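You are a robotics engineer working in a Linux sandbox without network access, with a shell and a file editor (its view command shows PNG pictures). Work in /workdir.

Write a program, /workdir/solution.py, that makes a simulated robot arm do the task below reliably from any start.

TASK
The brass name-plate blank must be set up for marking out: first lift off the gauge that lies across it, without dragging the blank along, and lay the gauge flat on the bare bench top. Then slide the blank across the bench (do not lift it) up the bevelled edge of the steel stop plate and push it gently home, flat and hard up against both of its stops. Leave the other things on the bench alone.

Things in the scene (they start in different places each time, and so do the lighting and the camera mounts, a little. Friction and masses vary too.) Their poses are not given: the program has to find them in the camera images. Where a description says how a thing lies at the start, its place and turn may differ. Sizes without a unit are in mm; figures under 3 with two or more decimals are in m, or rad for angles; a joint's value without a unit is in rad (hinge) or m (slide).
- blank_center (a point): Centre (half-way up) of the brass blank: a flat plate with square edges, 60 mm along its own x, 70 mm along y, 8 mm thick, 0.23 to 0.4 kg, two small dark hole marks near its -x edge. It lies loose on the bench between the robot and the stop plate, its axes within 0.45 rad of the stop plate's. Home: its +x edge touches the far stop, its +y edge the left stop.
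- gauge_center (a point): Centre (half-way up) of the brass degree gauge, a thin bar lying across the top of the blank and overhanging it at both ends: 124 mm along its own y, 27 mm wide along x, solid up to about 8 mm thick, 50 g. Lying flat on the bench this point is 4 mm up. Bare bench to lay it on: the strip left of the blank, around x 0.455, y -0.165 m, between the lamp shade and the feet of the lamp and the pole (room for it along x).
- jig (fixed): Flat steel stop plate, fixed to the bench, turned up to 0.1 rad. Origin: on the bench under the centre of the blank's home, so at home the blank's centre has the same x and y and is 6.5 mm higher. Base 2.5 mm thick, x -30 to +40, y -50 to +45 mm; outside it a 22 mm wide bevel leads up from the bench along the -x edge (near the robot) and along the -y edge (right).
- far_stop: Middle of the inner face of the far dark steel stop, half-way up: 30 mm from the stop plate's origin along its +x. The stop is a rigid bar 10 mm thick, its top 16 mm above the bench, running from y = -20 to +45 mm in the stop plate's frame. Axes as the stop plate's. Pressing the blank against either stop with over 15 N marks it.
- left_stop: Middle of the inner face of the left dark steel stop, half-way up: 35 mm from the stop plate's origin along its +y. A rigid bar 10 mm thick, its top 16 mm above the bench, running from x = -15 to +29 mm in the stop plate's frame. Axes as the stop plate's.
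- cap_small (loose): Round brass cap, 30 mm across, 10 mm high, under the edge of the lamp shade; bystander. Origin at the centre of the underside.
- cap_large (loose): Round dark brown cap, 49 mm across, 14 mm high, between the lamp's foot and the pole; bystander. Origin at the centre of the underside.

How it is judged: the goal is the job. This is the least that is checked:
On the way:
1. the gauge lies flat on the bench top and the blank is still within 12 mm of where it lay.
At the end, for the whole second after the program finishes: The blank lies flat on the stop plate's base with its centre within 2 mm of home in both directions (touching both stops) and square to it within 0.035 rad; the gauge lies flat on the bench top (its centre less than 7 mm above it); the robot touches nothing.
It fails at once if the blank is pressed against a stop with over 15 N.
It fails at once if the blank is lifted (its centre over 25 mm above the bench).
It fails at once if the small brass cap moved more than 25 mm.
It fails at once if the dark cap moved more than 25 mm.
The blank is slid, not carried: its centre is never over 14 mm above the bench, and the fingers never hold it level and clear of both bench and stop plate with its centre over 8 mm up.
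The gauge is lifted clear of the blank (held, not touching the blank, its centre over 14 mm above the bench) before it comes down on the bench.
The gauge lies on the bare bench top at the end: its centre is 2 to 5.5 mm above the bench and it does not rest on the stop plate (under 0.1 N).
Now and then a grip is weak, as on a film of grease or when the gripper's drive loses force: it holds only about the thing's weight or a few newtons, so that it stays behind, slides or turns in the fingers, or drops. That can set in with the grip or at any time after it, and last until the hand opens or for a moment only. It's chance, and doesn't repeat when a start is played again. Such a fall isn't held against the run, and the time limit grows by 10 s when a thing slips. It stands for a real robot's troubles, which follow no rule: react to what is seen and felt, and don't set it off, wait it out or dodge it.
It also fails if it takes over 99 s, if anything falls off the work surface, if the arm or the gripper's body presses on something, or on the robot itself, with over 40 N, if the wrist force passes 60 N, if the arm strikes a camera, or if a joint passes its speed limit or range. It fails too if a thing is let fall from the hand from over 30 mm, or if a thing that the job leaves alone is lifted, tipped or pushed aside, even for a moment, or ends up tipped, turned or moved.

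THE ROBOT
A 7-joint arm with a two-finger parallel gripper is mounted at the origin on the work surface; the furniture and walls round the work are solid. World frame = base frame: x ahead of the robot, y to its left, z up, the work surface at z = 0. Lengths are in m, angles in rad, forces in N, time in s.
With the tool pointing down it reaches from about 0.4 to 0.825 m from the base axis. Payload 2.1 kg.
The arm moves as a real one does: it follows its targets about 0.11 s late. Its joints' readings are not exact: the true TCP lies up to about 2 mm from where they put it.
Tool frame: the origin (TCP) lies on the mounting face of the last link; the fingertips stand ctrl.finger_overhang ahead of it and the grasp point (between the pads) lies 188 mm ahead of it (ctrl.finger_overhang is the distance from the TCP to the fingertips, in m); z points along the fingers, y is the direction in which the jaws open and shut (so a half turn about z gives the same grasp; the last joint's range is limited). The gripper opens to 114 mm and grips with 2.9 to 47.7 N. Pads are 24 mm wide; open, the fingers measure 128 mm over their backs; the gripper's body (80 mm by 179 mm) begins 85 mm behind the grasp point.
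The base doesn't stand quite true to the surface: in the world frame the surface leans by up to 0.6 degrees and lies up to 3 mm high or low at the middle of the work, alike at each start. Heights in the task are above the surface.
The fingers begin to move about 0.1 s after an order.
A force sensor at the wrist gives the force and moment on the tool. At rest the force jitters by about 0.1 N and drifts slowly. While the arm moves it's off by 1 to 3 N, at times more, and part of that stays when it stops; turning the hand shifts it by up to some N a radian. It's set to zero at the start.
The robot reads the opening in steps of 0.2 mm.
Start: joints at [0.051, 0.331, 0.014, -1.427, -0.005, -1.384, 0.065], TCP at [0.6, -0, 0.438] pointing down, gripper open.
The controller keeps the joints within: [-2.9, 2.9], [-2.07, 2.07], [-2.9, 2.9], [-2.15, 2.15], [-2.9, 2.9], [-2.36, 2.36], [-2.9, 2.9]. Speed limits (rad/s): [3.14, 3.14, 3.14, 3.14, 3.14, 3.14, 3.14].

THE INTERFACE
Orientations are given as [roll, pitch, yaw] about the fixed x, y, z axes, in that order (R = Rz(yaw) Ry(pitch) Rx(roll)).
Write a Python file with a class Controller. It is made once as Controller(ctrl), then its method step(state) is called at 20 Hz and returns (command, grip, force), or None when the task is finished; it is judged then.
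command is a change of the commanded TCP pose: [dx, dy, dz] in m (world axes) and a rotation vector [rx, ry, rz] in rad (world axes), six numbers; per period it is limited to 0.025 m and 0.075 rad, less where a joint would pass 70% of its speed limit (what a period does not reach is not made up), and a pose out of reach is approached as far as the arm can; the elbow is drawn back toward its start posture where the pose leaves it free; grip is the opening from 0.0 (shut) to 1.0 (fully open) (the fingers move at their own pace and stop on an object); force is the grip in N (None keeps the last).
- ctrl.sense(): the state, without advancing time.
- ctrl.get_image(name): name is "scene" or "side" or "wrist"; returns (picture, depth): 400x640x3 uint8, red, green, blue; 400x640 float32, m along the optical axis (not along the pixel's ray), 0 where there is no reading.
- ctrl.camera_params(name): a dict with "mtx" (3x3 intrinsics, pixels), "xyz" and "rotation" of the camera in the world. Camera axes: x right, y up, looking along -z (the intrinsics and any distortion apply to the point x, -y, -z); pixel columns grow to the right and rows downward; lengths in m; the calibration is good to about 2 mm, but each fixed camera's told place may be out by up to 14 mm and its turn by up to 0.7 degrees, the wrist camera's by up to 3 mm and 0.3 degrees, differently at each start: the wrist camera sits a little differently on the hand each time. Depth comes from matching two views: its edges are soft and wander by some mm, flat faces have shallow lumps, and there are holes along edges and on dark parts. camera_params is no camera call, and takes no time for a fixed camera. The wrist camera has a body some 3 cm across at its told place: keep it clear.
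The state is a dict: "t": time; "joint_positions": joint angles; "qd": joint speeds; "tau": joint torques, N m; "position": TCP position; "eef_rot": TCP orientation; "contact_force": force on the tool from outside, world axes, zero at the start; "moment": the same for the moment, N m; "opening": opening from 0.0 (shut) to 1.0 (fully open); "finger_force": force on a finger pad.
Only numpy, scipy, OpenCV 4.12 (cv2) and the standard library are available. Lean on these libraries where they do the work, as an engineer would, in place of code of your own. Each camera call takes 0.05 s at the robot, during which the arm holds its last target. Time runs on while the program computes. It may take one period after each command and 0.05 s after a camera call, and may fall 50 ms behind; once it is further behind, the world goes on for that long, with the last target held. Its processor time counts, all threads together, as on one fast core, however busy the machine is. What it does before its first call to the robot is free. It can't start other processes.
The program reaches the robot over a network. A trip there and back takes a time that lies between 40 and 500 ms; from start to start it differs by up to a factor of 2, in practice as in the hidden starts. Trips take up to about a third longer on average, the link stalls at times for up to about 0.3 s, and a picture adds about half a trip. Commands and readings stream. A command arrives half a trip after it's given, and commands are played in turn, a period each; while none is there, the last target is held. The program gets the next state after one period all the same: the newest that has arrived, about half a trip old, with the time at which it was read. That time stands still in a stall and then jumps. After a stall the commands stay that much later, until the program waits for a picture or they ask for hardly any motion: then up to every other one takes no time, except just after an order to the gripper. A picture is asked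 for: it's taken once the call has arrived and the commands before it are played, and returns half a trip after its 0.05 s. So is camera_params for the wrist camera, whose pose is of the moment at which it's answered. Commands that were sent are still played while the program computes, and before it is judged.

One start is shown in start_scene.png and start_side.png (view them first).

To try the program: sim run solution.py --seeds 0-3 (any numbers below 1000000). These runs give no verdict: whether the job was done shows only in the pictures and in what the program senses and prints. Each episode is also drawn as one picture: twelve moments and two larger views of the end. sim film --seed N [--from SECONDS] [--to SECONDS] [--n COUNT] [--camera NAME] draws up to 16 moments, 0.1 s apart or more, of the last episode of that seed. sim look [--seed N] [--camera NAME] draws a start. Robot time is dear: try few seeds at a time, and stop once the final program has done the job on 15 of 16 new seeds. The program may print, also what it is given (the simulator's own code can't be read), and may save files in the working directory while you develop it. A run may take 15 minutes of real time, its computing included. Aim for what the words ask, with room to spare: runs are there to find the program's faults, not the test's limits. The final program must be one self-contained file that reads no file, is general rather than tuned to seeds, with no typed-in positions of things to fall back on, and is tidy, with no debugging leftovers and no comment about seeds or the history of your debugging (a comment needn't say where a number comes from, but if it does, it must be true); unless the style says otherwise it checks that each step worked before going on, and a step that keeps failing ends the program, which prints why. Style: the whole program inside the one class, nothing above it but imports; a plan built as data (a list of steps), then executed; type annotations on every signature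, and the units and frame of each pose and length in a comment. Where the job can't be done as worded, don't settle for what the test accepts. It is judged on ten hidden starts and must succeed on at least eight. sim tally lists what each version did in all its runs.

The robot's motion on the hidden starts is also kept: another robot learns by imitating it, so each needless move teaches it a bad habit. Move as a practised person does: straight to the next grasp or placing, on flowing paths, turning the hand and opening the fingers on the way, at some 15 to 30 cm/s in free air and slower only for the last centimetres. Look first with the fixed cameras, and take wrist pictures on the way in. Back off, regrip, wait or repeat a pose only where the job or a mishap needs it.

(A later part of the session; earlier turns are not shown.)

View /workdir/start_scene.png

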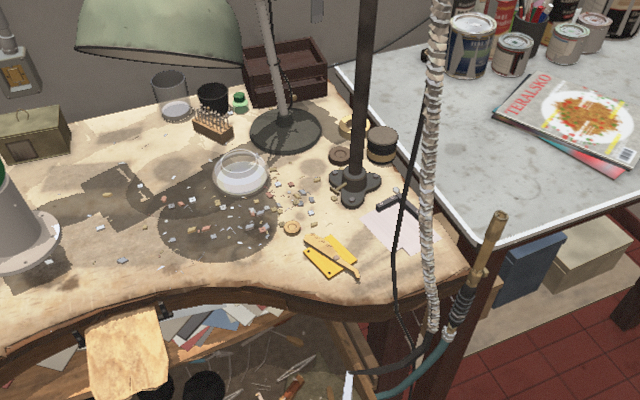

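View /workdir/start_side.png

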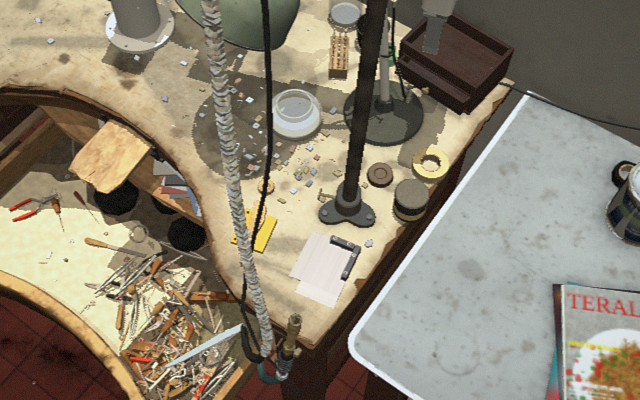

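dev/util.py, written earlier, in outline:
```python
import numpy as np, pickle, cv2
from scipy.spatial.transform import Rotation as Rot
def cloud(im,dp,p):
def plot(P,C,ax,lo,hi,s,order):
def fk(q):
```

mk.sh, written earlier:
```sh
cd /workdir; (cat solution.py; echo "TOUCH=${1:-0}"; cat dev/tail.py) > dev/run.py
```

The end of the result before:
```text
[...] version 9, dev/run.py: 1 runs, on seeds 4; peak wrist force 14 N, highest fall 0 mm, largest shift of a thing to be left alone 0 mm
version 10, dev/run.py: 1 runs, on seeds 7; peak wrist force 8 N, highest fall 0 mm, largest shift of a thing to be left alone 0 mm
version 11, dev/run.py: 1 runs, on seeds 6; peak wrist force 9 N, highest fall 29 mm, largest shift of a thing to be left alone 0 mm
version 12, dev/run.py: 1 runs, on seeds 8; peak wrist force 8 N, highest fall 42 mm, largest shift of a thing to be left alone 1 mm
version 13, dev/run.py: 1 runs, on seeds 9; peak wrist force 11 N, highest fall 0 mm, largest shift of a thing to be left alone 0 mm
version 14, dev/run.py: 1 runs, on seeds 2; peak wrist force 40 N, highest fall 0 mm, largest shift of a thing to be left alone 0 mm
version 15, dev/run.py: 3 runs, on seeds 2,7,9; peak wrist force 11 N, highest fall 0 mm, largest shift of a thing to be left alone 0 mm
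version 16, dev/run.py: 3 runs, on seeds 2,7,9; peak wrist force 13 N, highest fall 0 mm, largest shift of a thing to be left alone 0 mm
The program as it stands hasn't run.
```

```bash
cd /workdir/dev && ls -t log_*.pkl | head -3 && cat yaw.py && for k in $(ls -t log_*.pkl | head -3 | sed 's/log_//;s/.pkl//'); do echo == $k; python yaw.py $k 2 | grep -i seat | head -40; done
```

```text
log_0.4196_-0.3232.pkl
log_0.4228_-0.2867.pkl
log_0.4115_-0.2946.pkl
from util import *
import sys
np.set_printoptions(suppress=True,linewidth=220,precision=1)
log,pics,notes,M=pickle.load(open(f'log_{sys.argv[1]}.pkl','rb'));k=int(sys.argv[2])
pl=[n[3] for n in notes if n[0]=='slide blank'][0];c,s=np.cos(pl[2]),np.sin(pl[2]);T=np.array([[c,-s],[s,c]])
F0=None
for st,pose,p,j,g,n in log[::k]:
    if n=='grip blank' and j>0: F0=st['contact_force'];M0=st['moment']
    if n in('slide blank','seat blank'):
        R=Rot.from_euler('xyz',st['eef_rot']);tip=st['position']+R.apply([0,0,.199]);e=(R*Rot.from_euler('ZYX',[pose[3],pose[4],np.pi+pose[5]]).inv()).as_rotvec()
        F=st['contact_force']-F0
        print('%.2f %s'%(st['t'],n[:5]),'cmd',((pose[:2]-pl[:2])@T+[0,.0355])*1e3,'tip',((tip[:2]-pl[:2])@T+[0,.0355])*1e3,'dz %.1f'%((tip[2]-pose[2])*1e3),'rot err mrad',e*1e3,'F',np.r_[F[:2]@T,F[2]],'Mz %.3f'%(st['moment']-M0)[2],'sink %.1f'%(g*1e3),'op %.1f ff %.1f'%(st['opening']*114,st['finger_force']))
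== 0.4196_-0.3232
14.59 seat  cmd [-14.2  -1.7] tip [-18.7  -4.6] dz -1.1 rot err mrad [-0.7 -0.1  0.2] F [-0.8 -0.1 -0. ] Mz 0.025 sink 1.1 op 59.2 ff 22.0
14.69 seat  cmd [-12.5  -0.4] tip [-16.2  -3.5] dz -1.0 rot err mrad [-0.9 -0.3  0.2] F [-0.8 -0.3  0.3] Mz 0.021 sink 1.2 op 59.2 ff 22.0
14.79 seat  cmd [-10.9   0.8] tip [-14.7  -2.6] dz -1.1 rot err mrad [-1.2 -0.1 -0.2] F [-1.1 -0.1  0.6] Mz 0.026 sink 1.3 op 59.2 ff 22.0
14.89 seat  cmd [-9.4  2.1] tip [-13.   -1.4] dz -1.1 rot err mrad [-1.3 -0.2 -0.4] F [-1.2  0.   1.2] Mz 0.052 sink 1.3 op 59.2 ff 22.0
14.99 seat  cmd [-7.8  3.4] tip [-12.4  -1.4] dz -1.1 rot err mrad [-4.8  2.6  1.6] F [-1.2  0.   1. ] Mz 0.007 sink 1.4 op 59.2 ff 22.0
15.09 seat  cmd [-6.3  4.4] tip [-11.3  -1.3] dz -1.1 rot err mrad [-6.5  2.2  1.2] F [-1.6 -1.2  0.5] Mz 0.018 sink 1.4 op 59.2 ff 22.0
15.19 seat  cmd [-4.8  5.3] tip [-10.2  -1.2] dz -1.1 rot err mrad [-7.5  1.  -1.7] F [-1.6 -1.6  1. ] Mz 0.006 sink 1.4 op 59.2 ff 22.0
15.29 seat  cmd [-3.5  6. ] tip [-9.4 -1.1] dz -1.1 rot err mrad [-8.2  0.9 -4. ] F [-2.3 -2.3  0.7] Mz 0.007 sink 1.5 op 59.2 ff 22.0
15.39 seat  cmd [-2.3  6.2] tip [-6.6 -0.6] dz -1.1 rot err mrad [-9.2 -2.3 -2.7] F [-2.4 -4.2 -0.1] Mz 0.045 sink 1.5 op 59.4 ff 22.0
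15.49 seat  cmd [-1.1  6.3] tip [-5.5  1.2] dz -1.2 rot err mrad [-6.6 -1.  -3.4] F [-2.8 -4.   0.8] Mz 0.034 sink 1.5 op 59.4 ff 22.0
15.59 seat  cmd [0.1 6.3] tip [-3.5  3.2] dz -1.4 rot err mrad [-4.1 -1.  -2.4] F [-2.4 -3.5  1.5] Mz 0.016 sink 1.5 op 59.6 ff 22.0
15.69 seat  cmd [1.5 6.3] tip [-1.5  4.3] dz -1.5 rot err mrad [-3.  -1.5 -5.7] F [-2.  -4.3  1.1] Mz -0.018 sink 1.5 op 59.6 ff 22.9
15.79 seat  cmd [2.8 6.3] tip [-0.4  4.3] dz -1.5 rot err mrad [-3.  -1.  -6.4] F [-2.1 -4.4  1.3] Mz 0.018 sink 1.5 op 59.6 ff 22.9
15.89 seat  cmd [4.1 6.2] tip [0.9 4.3] dz -1.5 rot err mrad [-3.  -1.1 -6.4] F [-2.  -4.4  1.3] Mz 0.016 sink 1.5 op 59.6 ff 22.9
15.98 seat  cmd [5.1 6.2] tip [1.  4.4] dz -1.6 rot err mrad [-2.3  1.2 -7.5] F [-3.2 -3.8  1.8] Mz 0.016 sink 1.5 op 59.6 ff 23.2
16.09 seat  cmd [5.8 6.2] tip [1.  4.4] dz -1.7 rot err mrad [-1.7  4.2 -7.5] F [-4.2 -4.2  2. ] Mz 0.015 sink 1.5 op 59.6 ff 23.2
16.19 seat  cmd [6.4 6.2] tip [1.1 4.4] dz -1.7 rot err mrad [-1.2  6.5 -7.4] F [-4.3 -4.4  1.6] Mz 0.007 sink 1.5 op 59.6 ff 23.3
16.29 seat  cmd [4.8 4.1] tip [1.1 4.4] dz -1.8 rot err mrad [-0.8  8.3 -7.4] F [-4.8 -4.7  1.6] Mz 0.028 sink 1.5 op 59.6 ff 23.4
16.39 seat  cmd [0.9 0. ] tip [1.1 4.4] dz -1.8 rot err mrad [-0.6 10.  -7.4] F [-4.7 -5.   1.4] Mz 0.021 sink 1.5 op 59.6 ff 23.4
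16.49 seat  cmd [-1. -2.] tip [1.  4.4] dz -1.8 rot err mrad [ 1.2  9.3 -7.8] F [-3.7 -3.7  2.5] Mz 0.014 sink 1.5 op 59.6 ff 23.2
16.59 seat  cmd [-1. -2.] tip [1.  4.3] dz -2.1 rot err mrad [ 5.7  6.2 -4.5] F [-2.4 -0.8  3.9] Mz -0.047 sink 1.5 op 59.6 ff 22.9
16.69 seat  cmd [-1. -2.] tip [1.9 4. ] dz -2.7 rot err mrad [7.6 2.1 1.1] F [-1.5  0.3  0.4] Mz 0.001 sink 1.5 op 62.0 ff 0.7
== 0.4228_-0.2867
17.48 seat  cmd [-14.3  -1.7] tip [-26.  -12.1] dz -0.1 rot err mrad [-0.3 -0.1  2.7] F [-1.3 -2.   2.3] Mz -0.007 sink -0.0 op 59.4 ff 22.0
17.57 seat  cmd [-12.6  -0.4] tip [-23.3  -8.2] dz -0.1 rot err mrad [0.4 0.3 1.5] F [-0.8 -0.9  1.6] Mz -0.008 sink -0.0 op 59.4 ff 22.0
17.67 seat  cmd [-10.8   1. ] tip [-20.6  -4.8] dz -0.0 rot err mrad [1.4 0.3 1.4] F [-0.7 -0.4 -0.3] Mz -0.025 sink 0.1 op 59.4 ff 22.0
17.77 seat  cmd [-9.   2.3] tip [-17.5  -2.5] dz -0.0 rot err mrad [ 1.  -0.1  1.7] F [-0.6 -0.2 -0.5] Mz 0.006 sink 0.1 op 59.4 ff 22.0
17.87 seat  cmd [-7.2  3.7] tip [-15.5  -1.4] dz -0.0 rot err mrad [0.7 0.1 1.5] F [-0.9 -0.4 -0.6] Mz 0.009 sink 0.2 op 59.4 ff 22.0
17.98 seat  cmd [-5.4  5. ] tip [-14.4  -0.8] dz -0.0 rot err mrad [0.7 1.7 0.2] F [-0.9 -0.6  0.5] Mz 0.002 sink 0.3 op 59.4 ff 22.0
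18.07 seat  cmd [-3.7  6.4] tip [-13.   -0.4] dz -0.0 rot err mrad [-0.4  2.   0.3] F [-1.2 -1.2  0.9] Mz 0.027 sink 0.3 op 59.4 ff 22.0
18.18 seat  cmd [-2.2  7.7] tip [-10.6  -0.5] dz -0.0 rot err mrad [-4.   1.   1.2] F [-1.3 -1.1  0.8] Mz 0.010 sink 0.3 op 59.4 ff 22.0
18.27 seat  cmd [-0.5  8.8] tip [-8.8 -0.4] dz 0.0 rot err mrad [-7.3  1.2  3.1] F [-1.6 -3.1  0.8] Mz 0.036 sink 0.4 op 59.4 ff 22.0
18.37 seat  cmd [1.  9.8] tip [-8.5 -0.4] dz 0.0 rot err mrad [-7.2  2.  -0.8] F [-1.6 -2.5  1. ] Mz 0.052 sink 0.4 op 59.4 ff 22.0
18.48 seat  cmd [ 2.4 10.5] tip [-7.9 -0.4] dz 0.1 rot err mrad [-8.1  3.  -3.1] F [-2.4 -4.2  0.7] Mz 0.092 sink 0.5 op 59.4 ff 22.0
18.57 seat  cmd [ 3.9 10.5] tip [-6.4 -0.4] dz 0.1 rot err mrad [-9.7  2.3 -3. ] F [-2.4 -6.5 -0.1] Mz 0.104 sink 0.5 op 59.4 ff 22.0
18.68 seat  cmd [ 5.3 10.2] tip [-5.3 -0.4] dz 0.1 rot err mrad [-10.8   2.5  -4.1] F [-2.2 -7.2 -0.4] Mz 0.128 sink 0.6 op 59.4 ff 22.0
18.77 seat  cmd [6.6 9.6] tip [-4.2 -0.4] dz 0.1 rot err mrad [-11.8   2.7  -4.5] F [-2.1 -7.9 -0.6] Mz 0.157 sink 0.7 op 59.4 ff 22.0
18.87 seat  cmd [8.1 9. ] tip [-3.1 -0.4] dz 0.1 rot err mrad [-12.8   3.   -4.7] F [-1.8 -8.1 -0.3] Mz 0.173 sink 0.7 op 59.4 ff 22.0
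18.97 seat  cmd [9.4 8.2] tip [-1.9 -0.4] dz 0.1 rot err mrad [-13.1   3.1  -5. ] F [-2.4 -8.9 -0.5] Mz 0.190 sink 0.8 op 59.4 ff 22.0
19.07 seat  cmd [10.7  7.6] tip [-0.5 -0.4] dz 0.1 rot err mrad [-12.9   3.   -5. ] F [-2.1 -8.2 -0.4] Mz 0.188 sink 0.9 op 59.4 ff 22.0
19.17 seat  cmd [12.  7.] tip [ 0.6 -0.4] dz 0.1 rot err mrad [-12.2   4.1  -4.1] F [-3.  -7.7  0.4] Mz 0.223 sink 1.0 op 59.4 ff 22.0
19.27 seat  cmd [12.8  6.6] tip [ 0.7 -0.4] dz 0.1 rot err mrad [-10.6   7.6  -2.8] F [-4.6 -7.2  2.4] Mz 0.271 sink 1.0 op 59.4 ff 22.0
19.38 seat  cmd [13.4  6.3] tip [ 0.8 -0.4] dz 0.2 rot err mrad [-8.9 11.6 -2.2] F [-4.7 -6.9  2.4] Mz 0.290 sink 1.0 op 59.4 ff 22.0
19.48 seat  cmd [6.2 2.2] tip [ 0.9 -0.4] dz 0.3 rot err mrad [-7.3 15.1 -1. ] F [-6.2 -6.1  3.8] Mz 0.329 sink 1.0 op 59.4 ff 22.0
19.57 seat  cmd [-1. -2.] tip [ 1.  -0.4] dz 0.3 rot err mrad [-6.  18.1 -0. ] F [-7.9 -5.2  5.5] Mz 0.367 sink 1.0 op 59.4 ff 22.0
19.67 seat  cmd [-1. -2.] tip [ 1.  -0.4] dz 0.3 rot err mrad [-5.  20.5  0.3] F [-9.4 -4.5  6.6] Mz 0.386 sink 1.0 op 59.4 ff 22.0
19.77 seat  cmd [-1. -2.] tip [ 1.  -0.4] dz 0.4 rot err mrad [-4.3 22.2  0.7] F [-10.5  -4.    7.6] Mz 0.376 sink 1.0 op 59.4 ff 22.0
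19.87 seat  cmd [-1. -2.] tip [ 1.  -0.5] dz 0.2 rot err mrad [-1.5 19.8  0.6] F [-8.1 -1.2 10.2] Mz 0.332 sink 1.0 op 59.4 ff 22.0
19.97 seat  cmd [-1. -2.] tip [ 0.9 -0.5] dz -0.1 rot err mrad [1.5 9.8 1. ] F [-4.1 -0.1  8.5] Mz 0.210 sink 1.0 op 59.4 ff 22.0
20.07 seat  cmd [-1. -2.] tip [1.5 0.1] dz -1.0 rot err mrad [ 3.5  2.4 -1.2] F [-0.9 -1.  -0. ] Mz 0.002 sink 1.0 op 61.6 ff 0.0
== 0.4115_-0.2946
15.70 seat  cmd [-15.1  -2.3] tip [-21.8  -6.2] dz -0.7 rot err mrad [-0.9 -1.1  0.3] F [ 0.1 -0.7 -0.2] Mz 0.009 sink 0.7 op 59.4 ff 22.0
15.80 seat  cmd [-13.4  -1. ] tip [-18.4  -4.6] dz -0.7 rot err mrad [-0.9 -0.6  0.1] F [-0.1 -0.2  0.2] Mz -0.005 sink 0.8 op 59.4 ff 22.0
15.90 seat  cmd [-11.6   0.4] tip [-16.   -3.4] dz -0.7 rot err mrad [-1.  -0.7  0.1] F [ 0.1 -0.2  0.3] Mz -0.014 sink 0.9 op 59.4 ff 22.0
16.00 seat  cmd [-9.9  1.6] tip [-14.5  -2.4] dz -0.8 rot err mrad [-1.1 -0.3 -0.3] F [-0.5 -1.2  0.6] Mz 0.005 sink 0.9 op 59.4 ff 22.0
16.10 seat  cmd [-8.3  2.8] tip [-13.  -2.] dz -0.7 rot err mrad [-2.9 -0.2 -0.3] F [-0.9 -1.2  0.8] Mz -0.000 sink 1.0 op 59.4 ff 22.0
16.20 seat  cmd [-6.7  3.9] tip [-11.8  -2.1] dz -0.7 rot err mrad [-6.4  1.8  2.3] F [-0.5 -1.5  1. ] Mz -0.009 sink 1.0 op 59.4 ff 22.0
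16.30 seat  cmd [-5.1  4.7] tip [-9.3 -2. ] dz -0.8 rot err mrad [-8.9 -1.3  0.4] F [ 0.2 -2.6  0.5] Mz -0.011 sink 1.1 op 59.4 ff 22.0
16.40 seat  cmd [-3.3  5.3] tip [-8.7 -1.8] dz -0.7 rot err mrad [-8.4 -1.  -8.2] F [ 0.3 -3.  -0.3] Mz -0.016 sink 1.2 op 59.4 ff 22.0
16.50 seat  cmd [-1.6  5.6] tip [-8.7 -1.8] dz -0.7 rot err mrad [-8.6  1.5 -7.6] F [-0.7 -5.   0.2] Mz -0.022 sink 1.2 op 59.4 ff 22.0
16.60 seat  cmd [-0.2  5.3] tip [-7.8 -1.7] dz -0.7 rot err mrad [-8.6  2.4 -7.3] F [-1.7 -6.3  0.5] Mz 0.006 sink 1.3 op 59.4 ff 22.0
16.70 seat  cmd [1.2 4.9] tip [-6.  -1.7] dz -0.7 rot err mrad [-9.   1.9 -7.3] F [-1.7 -6.5  0.4] Mz -0.007 sink 1.4 op 59.4 ff 22.0
16.80 seat  cmd [2.4 4.5] tip [-4.6 -1.7] dz -0.7 rot err mrad [-8.8  1.8 -7.3] F [-1.8 -6.6  0.4] Mz 0.006 sink 1.4 op 59.4 ff 22.0
16.90 seat  cmd [3.7 4.1] tip [-3.  -1.7] dz -0.7 rot err mrad [-8.2  1.7 -7.2] F [-1.7 -6.3  1.7] Mz -0.009 sink 1.5 op 59.4 ff 22.0
17.00 seat  cmd [5.2 3.9] tip [-1.5 -1.7] dz -0.7 rot err mrad [-7.7  1.5 -7.2] F [-1.1 -6.   0.8] Mz -0.007 sink 1.5 op 59.4 ff 22.0
17.10 seat  cmd [6.6 3.9] tip [ 0.  -1.7] dz -0.8 rot err mrad [-7.2  1.3 -7.2] F [-1.3 -4.7  1.2] Mz -0.013 sink 1.5 op 59.4 ff 22.0
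17.20 seat  cmd [7.7 3.9] tip [ 1.4 -1.7] dz -0.8 rot err mrad [-6.8  1.8 -7.2] F [-2.3 -5.4  1.9] Mz -0.007 sink 1.5 op 59.4 ff 22.0
17.30 seat  cmd [8.6 4. ] tip [ 1.4 -1.7] dz -0.7 rot err mrad [-5.5  4.6 -6.9] F [-3.3 -5.   2.9] Mz -0.016 sink 1.5 op 59.4 ff 22.0
17.40 seat  cmd [9.4 4. ] tip [ 1.4 -1.7] dz -0.6 rot err mrad [-4.4  7.5 -6.8] F [-3.6 -5.2  2.8] Mz 0.004 sink 1.5 op 59.4 ff 22.0
17.50 seat  cmd [10.1  3.9] tip [ 1.4 -1.7] dz -0.6 rot err mrad [-3.3  9.8 -6.7] F [-3.3 -5.6  2.6] Mz 0.005 sink 1.5 op 59.4 ff 22.0
17.60 seat  cmd [10.7  3.9] tip [ 1.4 -1.7] dz -0.6 rot err mrad [-2.7 11.4 -6.4] F [-4.1 -5.3  3.6] Mz 0.000 sink 1.5 op 59.4 ff 22.0
17.70 seat  cmd [4.9 0.9] tip [ 1.4 -1.7] dz -0.5 rot err mrad [-2.1 12.8 -5.9] F [-5.  -5.   3.9] Mz 0.019 sink 1.5 op 59.4 ff 22.0
17.80 seat  cmd [-1. -2.] tip [ 1.5 -1.8] dz -0.5 rot err mrad [-1.6 14.  -4.5] F [-5.6 -4.8  5. ] Mz -0.007 sink 1.5 op 59.4 ff 22.0
17.90 seat  cmd [-1. -2.] tip [ 1.5 -1.8] dz -0.5 rot err mrad [-0.8 12.9 -3.6] F [-5.  -3.4  6.4] Mz -0.012 sink 1.5 op 59.4 ff 22.0
18.00 seat  cmd [-1. -2.] tip [ 1.5 -1.9] dz -0.8 rot err mrad [ 0.3  6.  -0.6] F [-1.4 -2.2  6.6] Mz -0.013 sink 1.5 op 59.4 ff 22.0
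18.10 seat  cmd [-1. -2.] tip [ 1.9 -1.1] dz -1.7 rot err mrad [ 1.8 -0.1  0.9] F [-0.3 -1.1 -0. ] Mz -0.004 sink 1.5 op 61.6 ff 0.0
```

```bash
cd /workdir/dev && cat mk.sh && python - <<'E'
import pickle,glob,os,numpy as np
from util import *
np.set_printoptions(precision=5,suppress=True)
for f in sorted(glob.glob('log_*.pkl'),key=os.path.getmtime)[-8:]:
    log,pics,notes,M=pickle.load(open(f,'rb'))
    st=log[0][0]; print(f,round(st['t'],2),st['position'],st['eef_rot'])
E
cd ..; awk 'length>110{print FILENAME": "FNR": "length}' solution.py; python -m pyflakes solution.py 2>&1 | head
```

```text
cd /workdir; (cat solution.py; echo "TOUCH=${1:-0}"; cat dev/tail.py) > dev/run.py
log_0.4469_-0.4246.pkl 0.0 [0.60013 0.00222 0.43723] [-3.1361   0.0003   0.00159]
log_0.4568_-0.4175.pkl 0.0 [0.60014 0.00222 0.43723] [-3.13608  0.00027  0.00154]
log_0.4340_-0.3649.pkl 0.0 [0.60014 0.00222 0.43723] [-3.1361   0.00026  0.00159]
log_0.4065_-0.3629.pkl 0.0 [0.60014 0.0022  0.43724] [-3.13612  0.00024  0.00155]
log_0.4258_-0.3496.pkl 0.0 [0.60014 0.0022  0.43724] [-3.13609  0.00023  0.00152]
log_0.4115_-0.2946.pkl 0.0 [0.60014 0.00223 0.43723] [-3.13611  0.00025  0.00159]
log_0.4228_-0.2867.pkl 0.0 [0.60013 0.0022  0.43721] [-3.1361   0.00032  0.00155]
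log_0.4196_-0.3232.pkl 0.0 [0.60014 0.00224 0.43726] [-3.13611  0.00021  0.0016 ]
solution.py: 248: 111
solution.py: 277: 111
solution.py: 506: 114
solution.py: 545: 111
```

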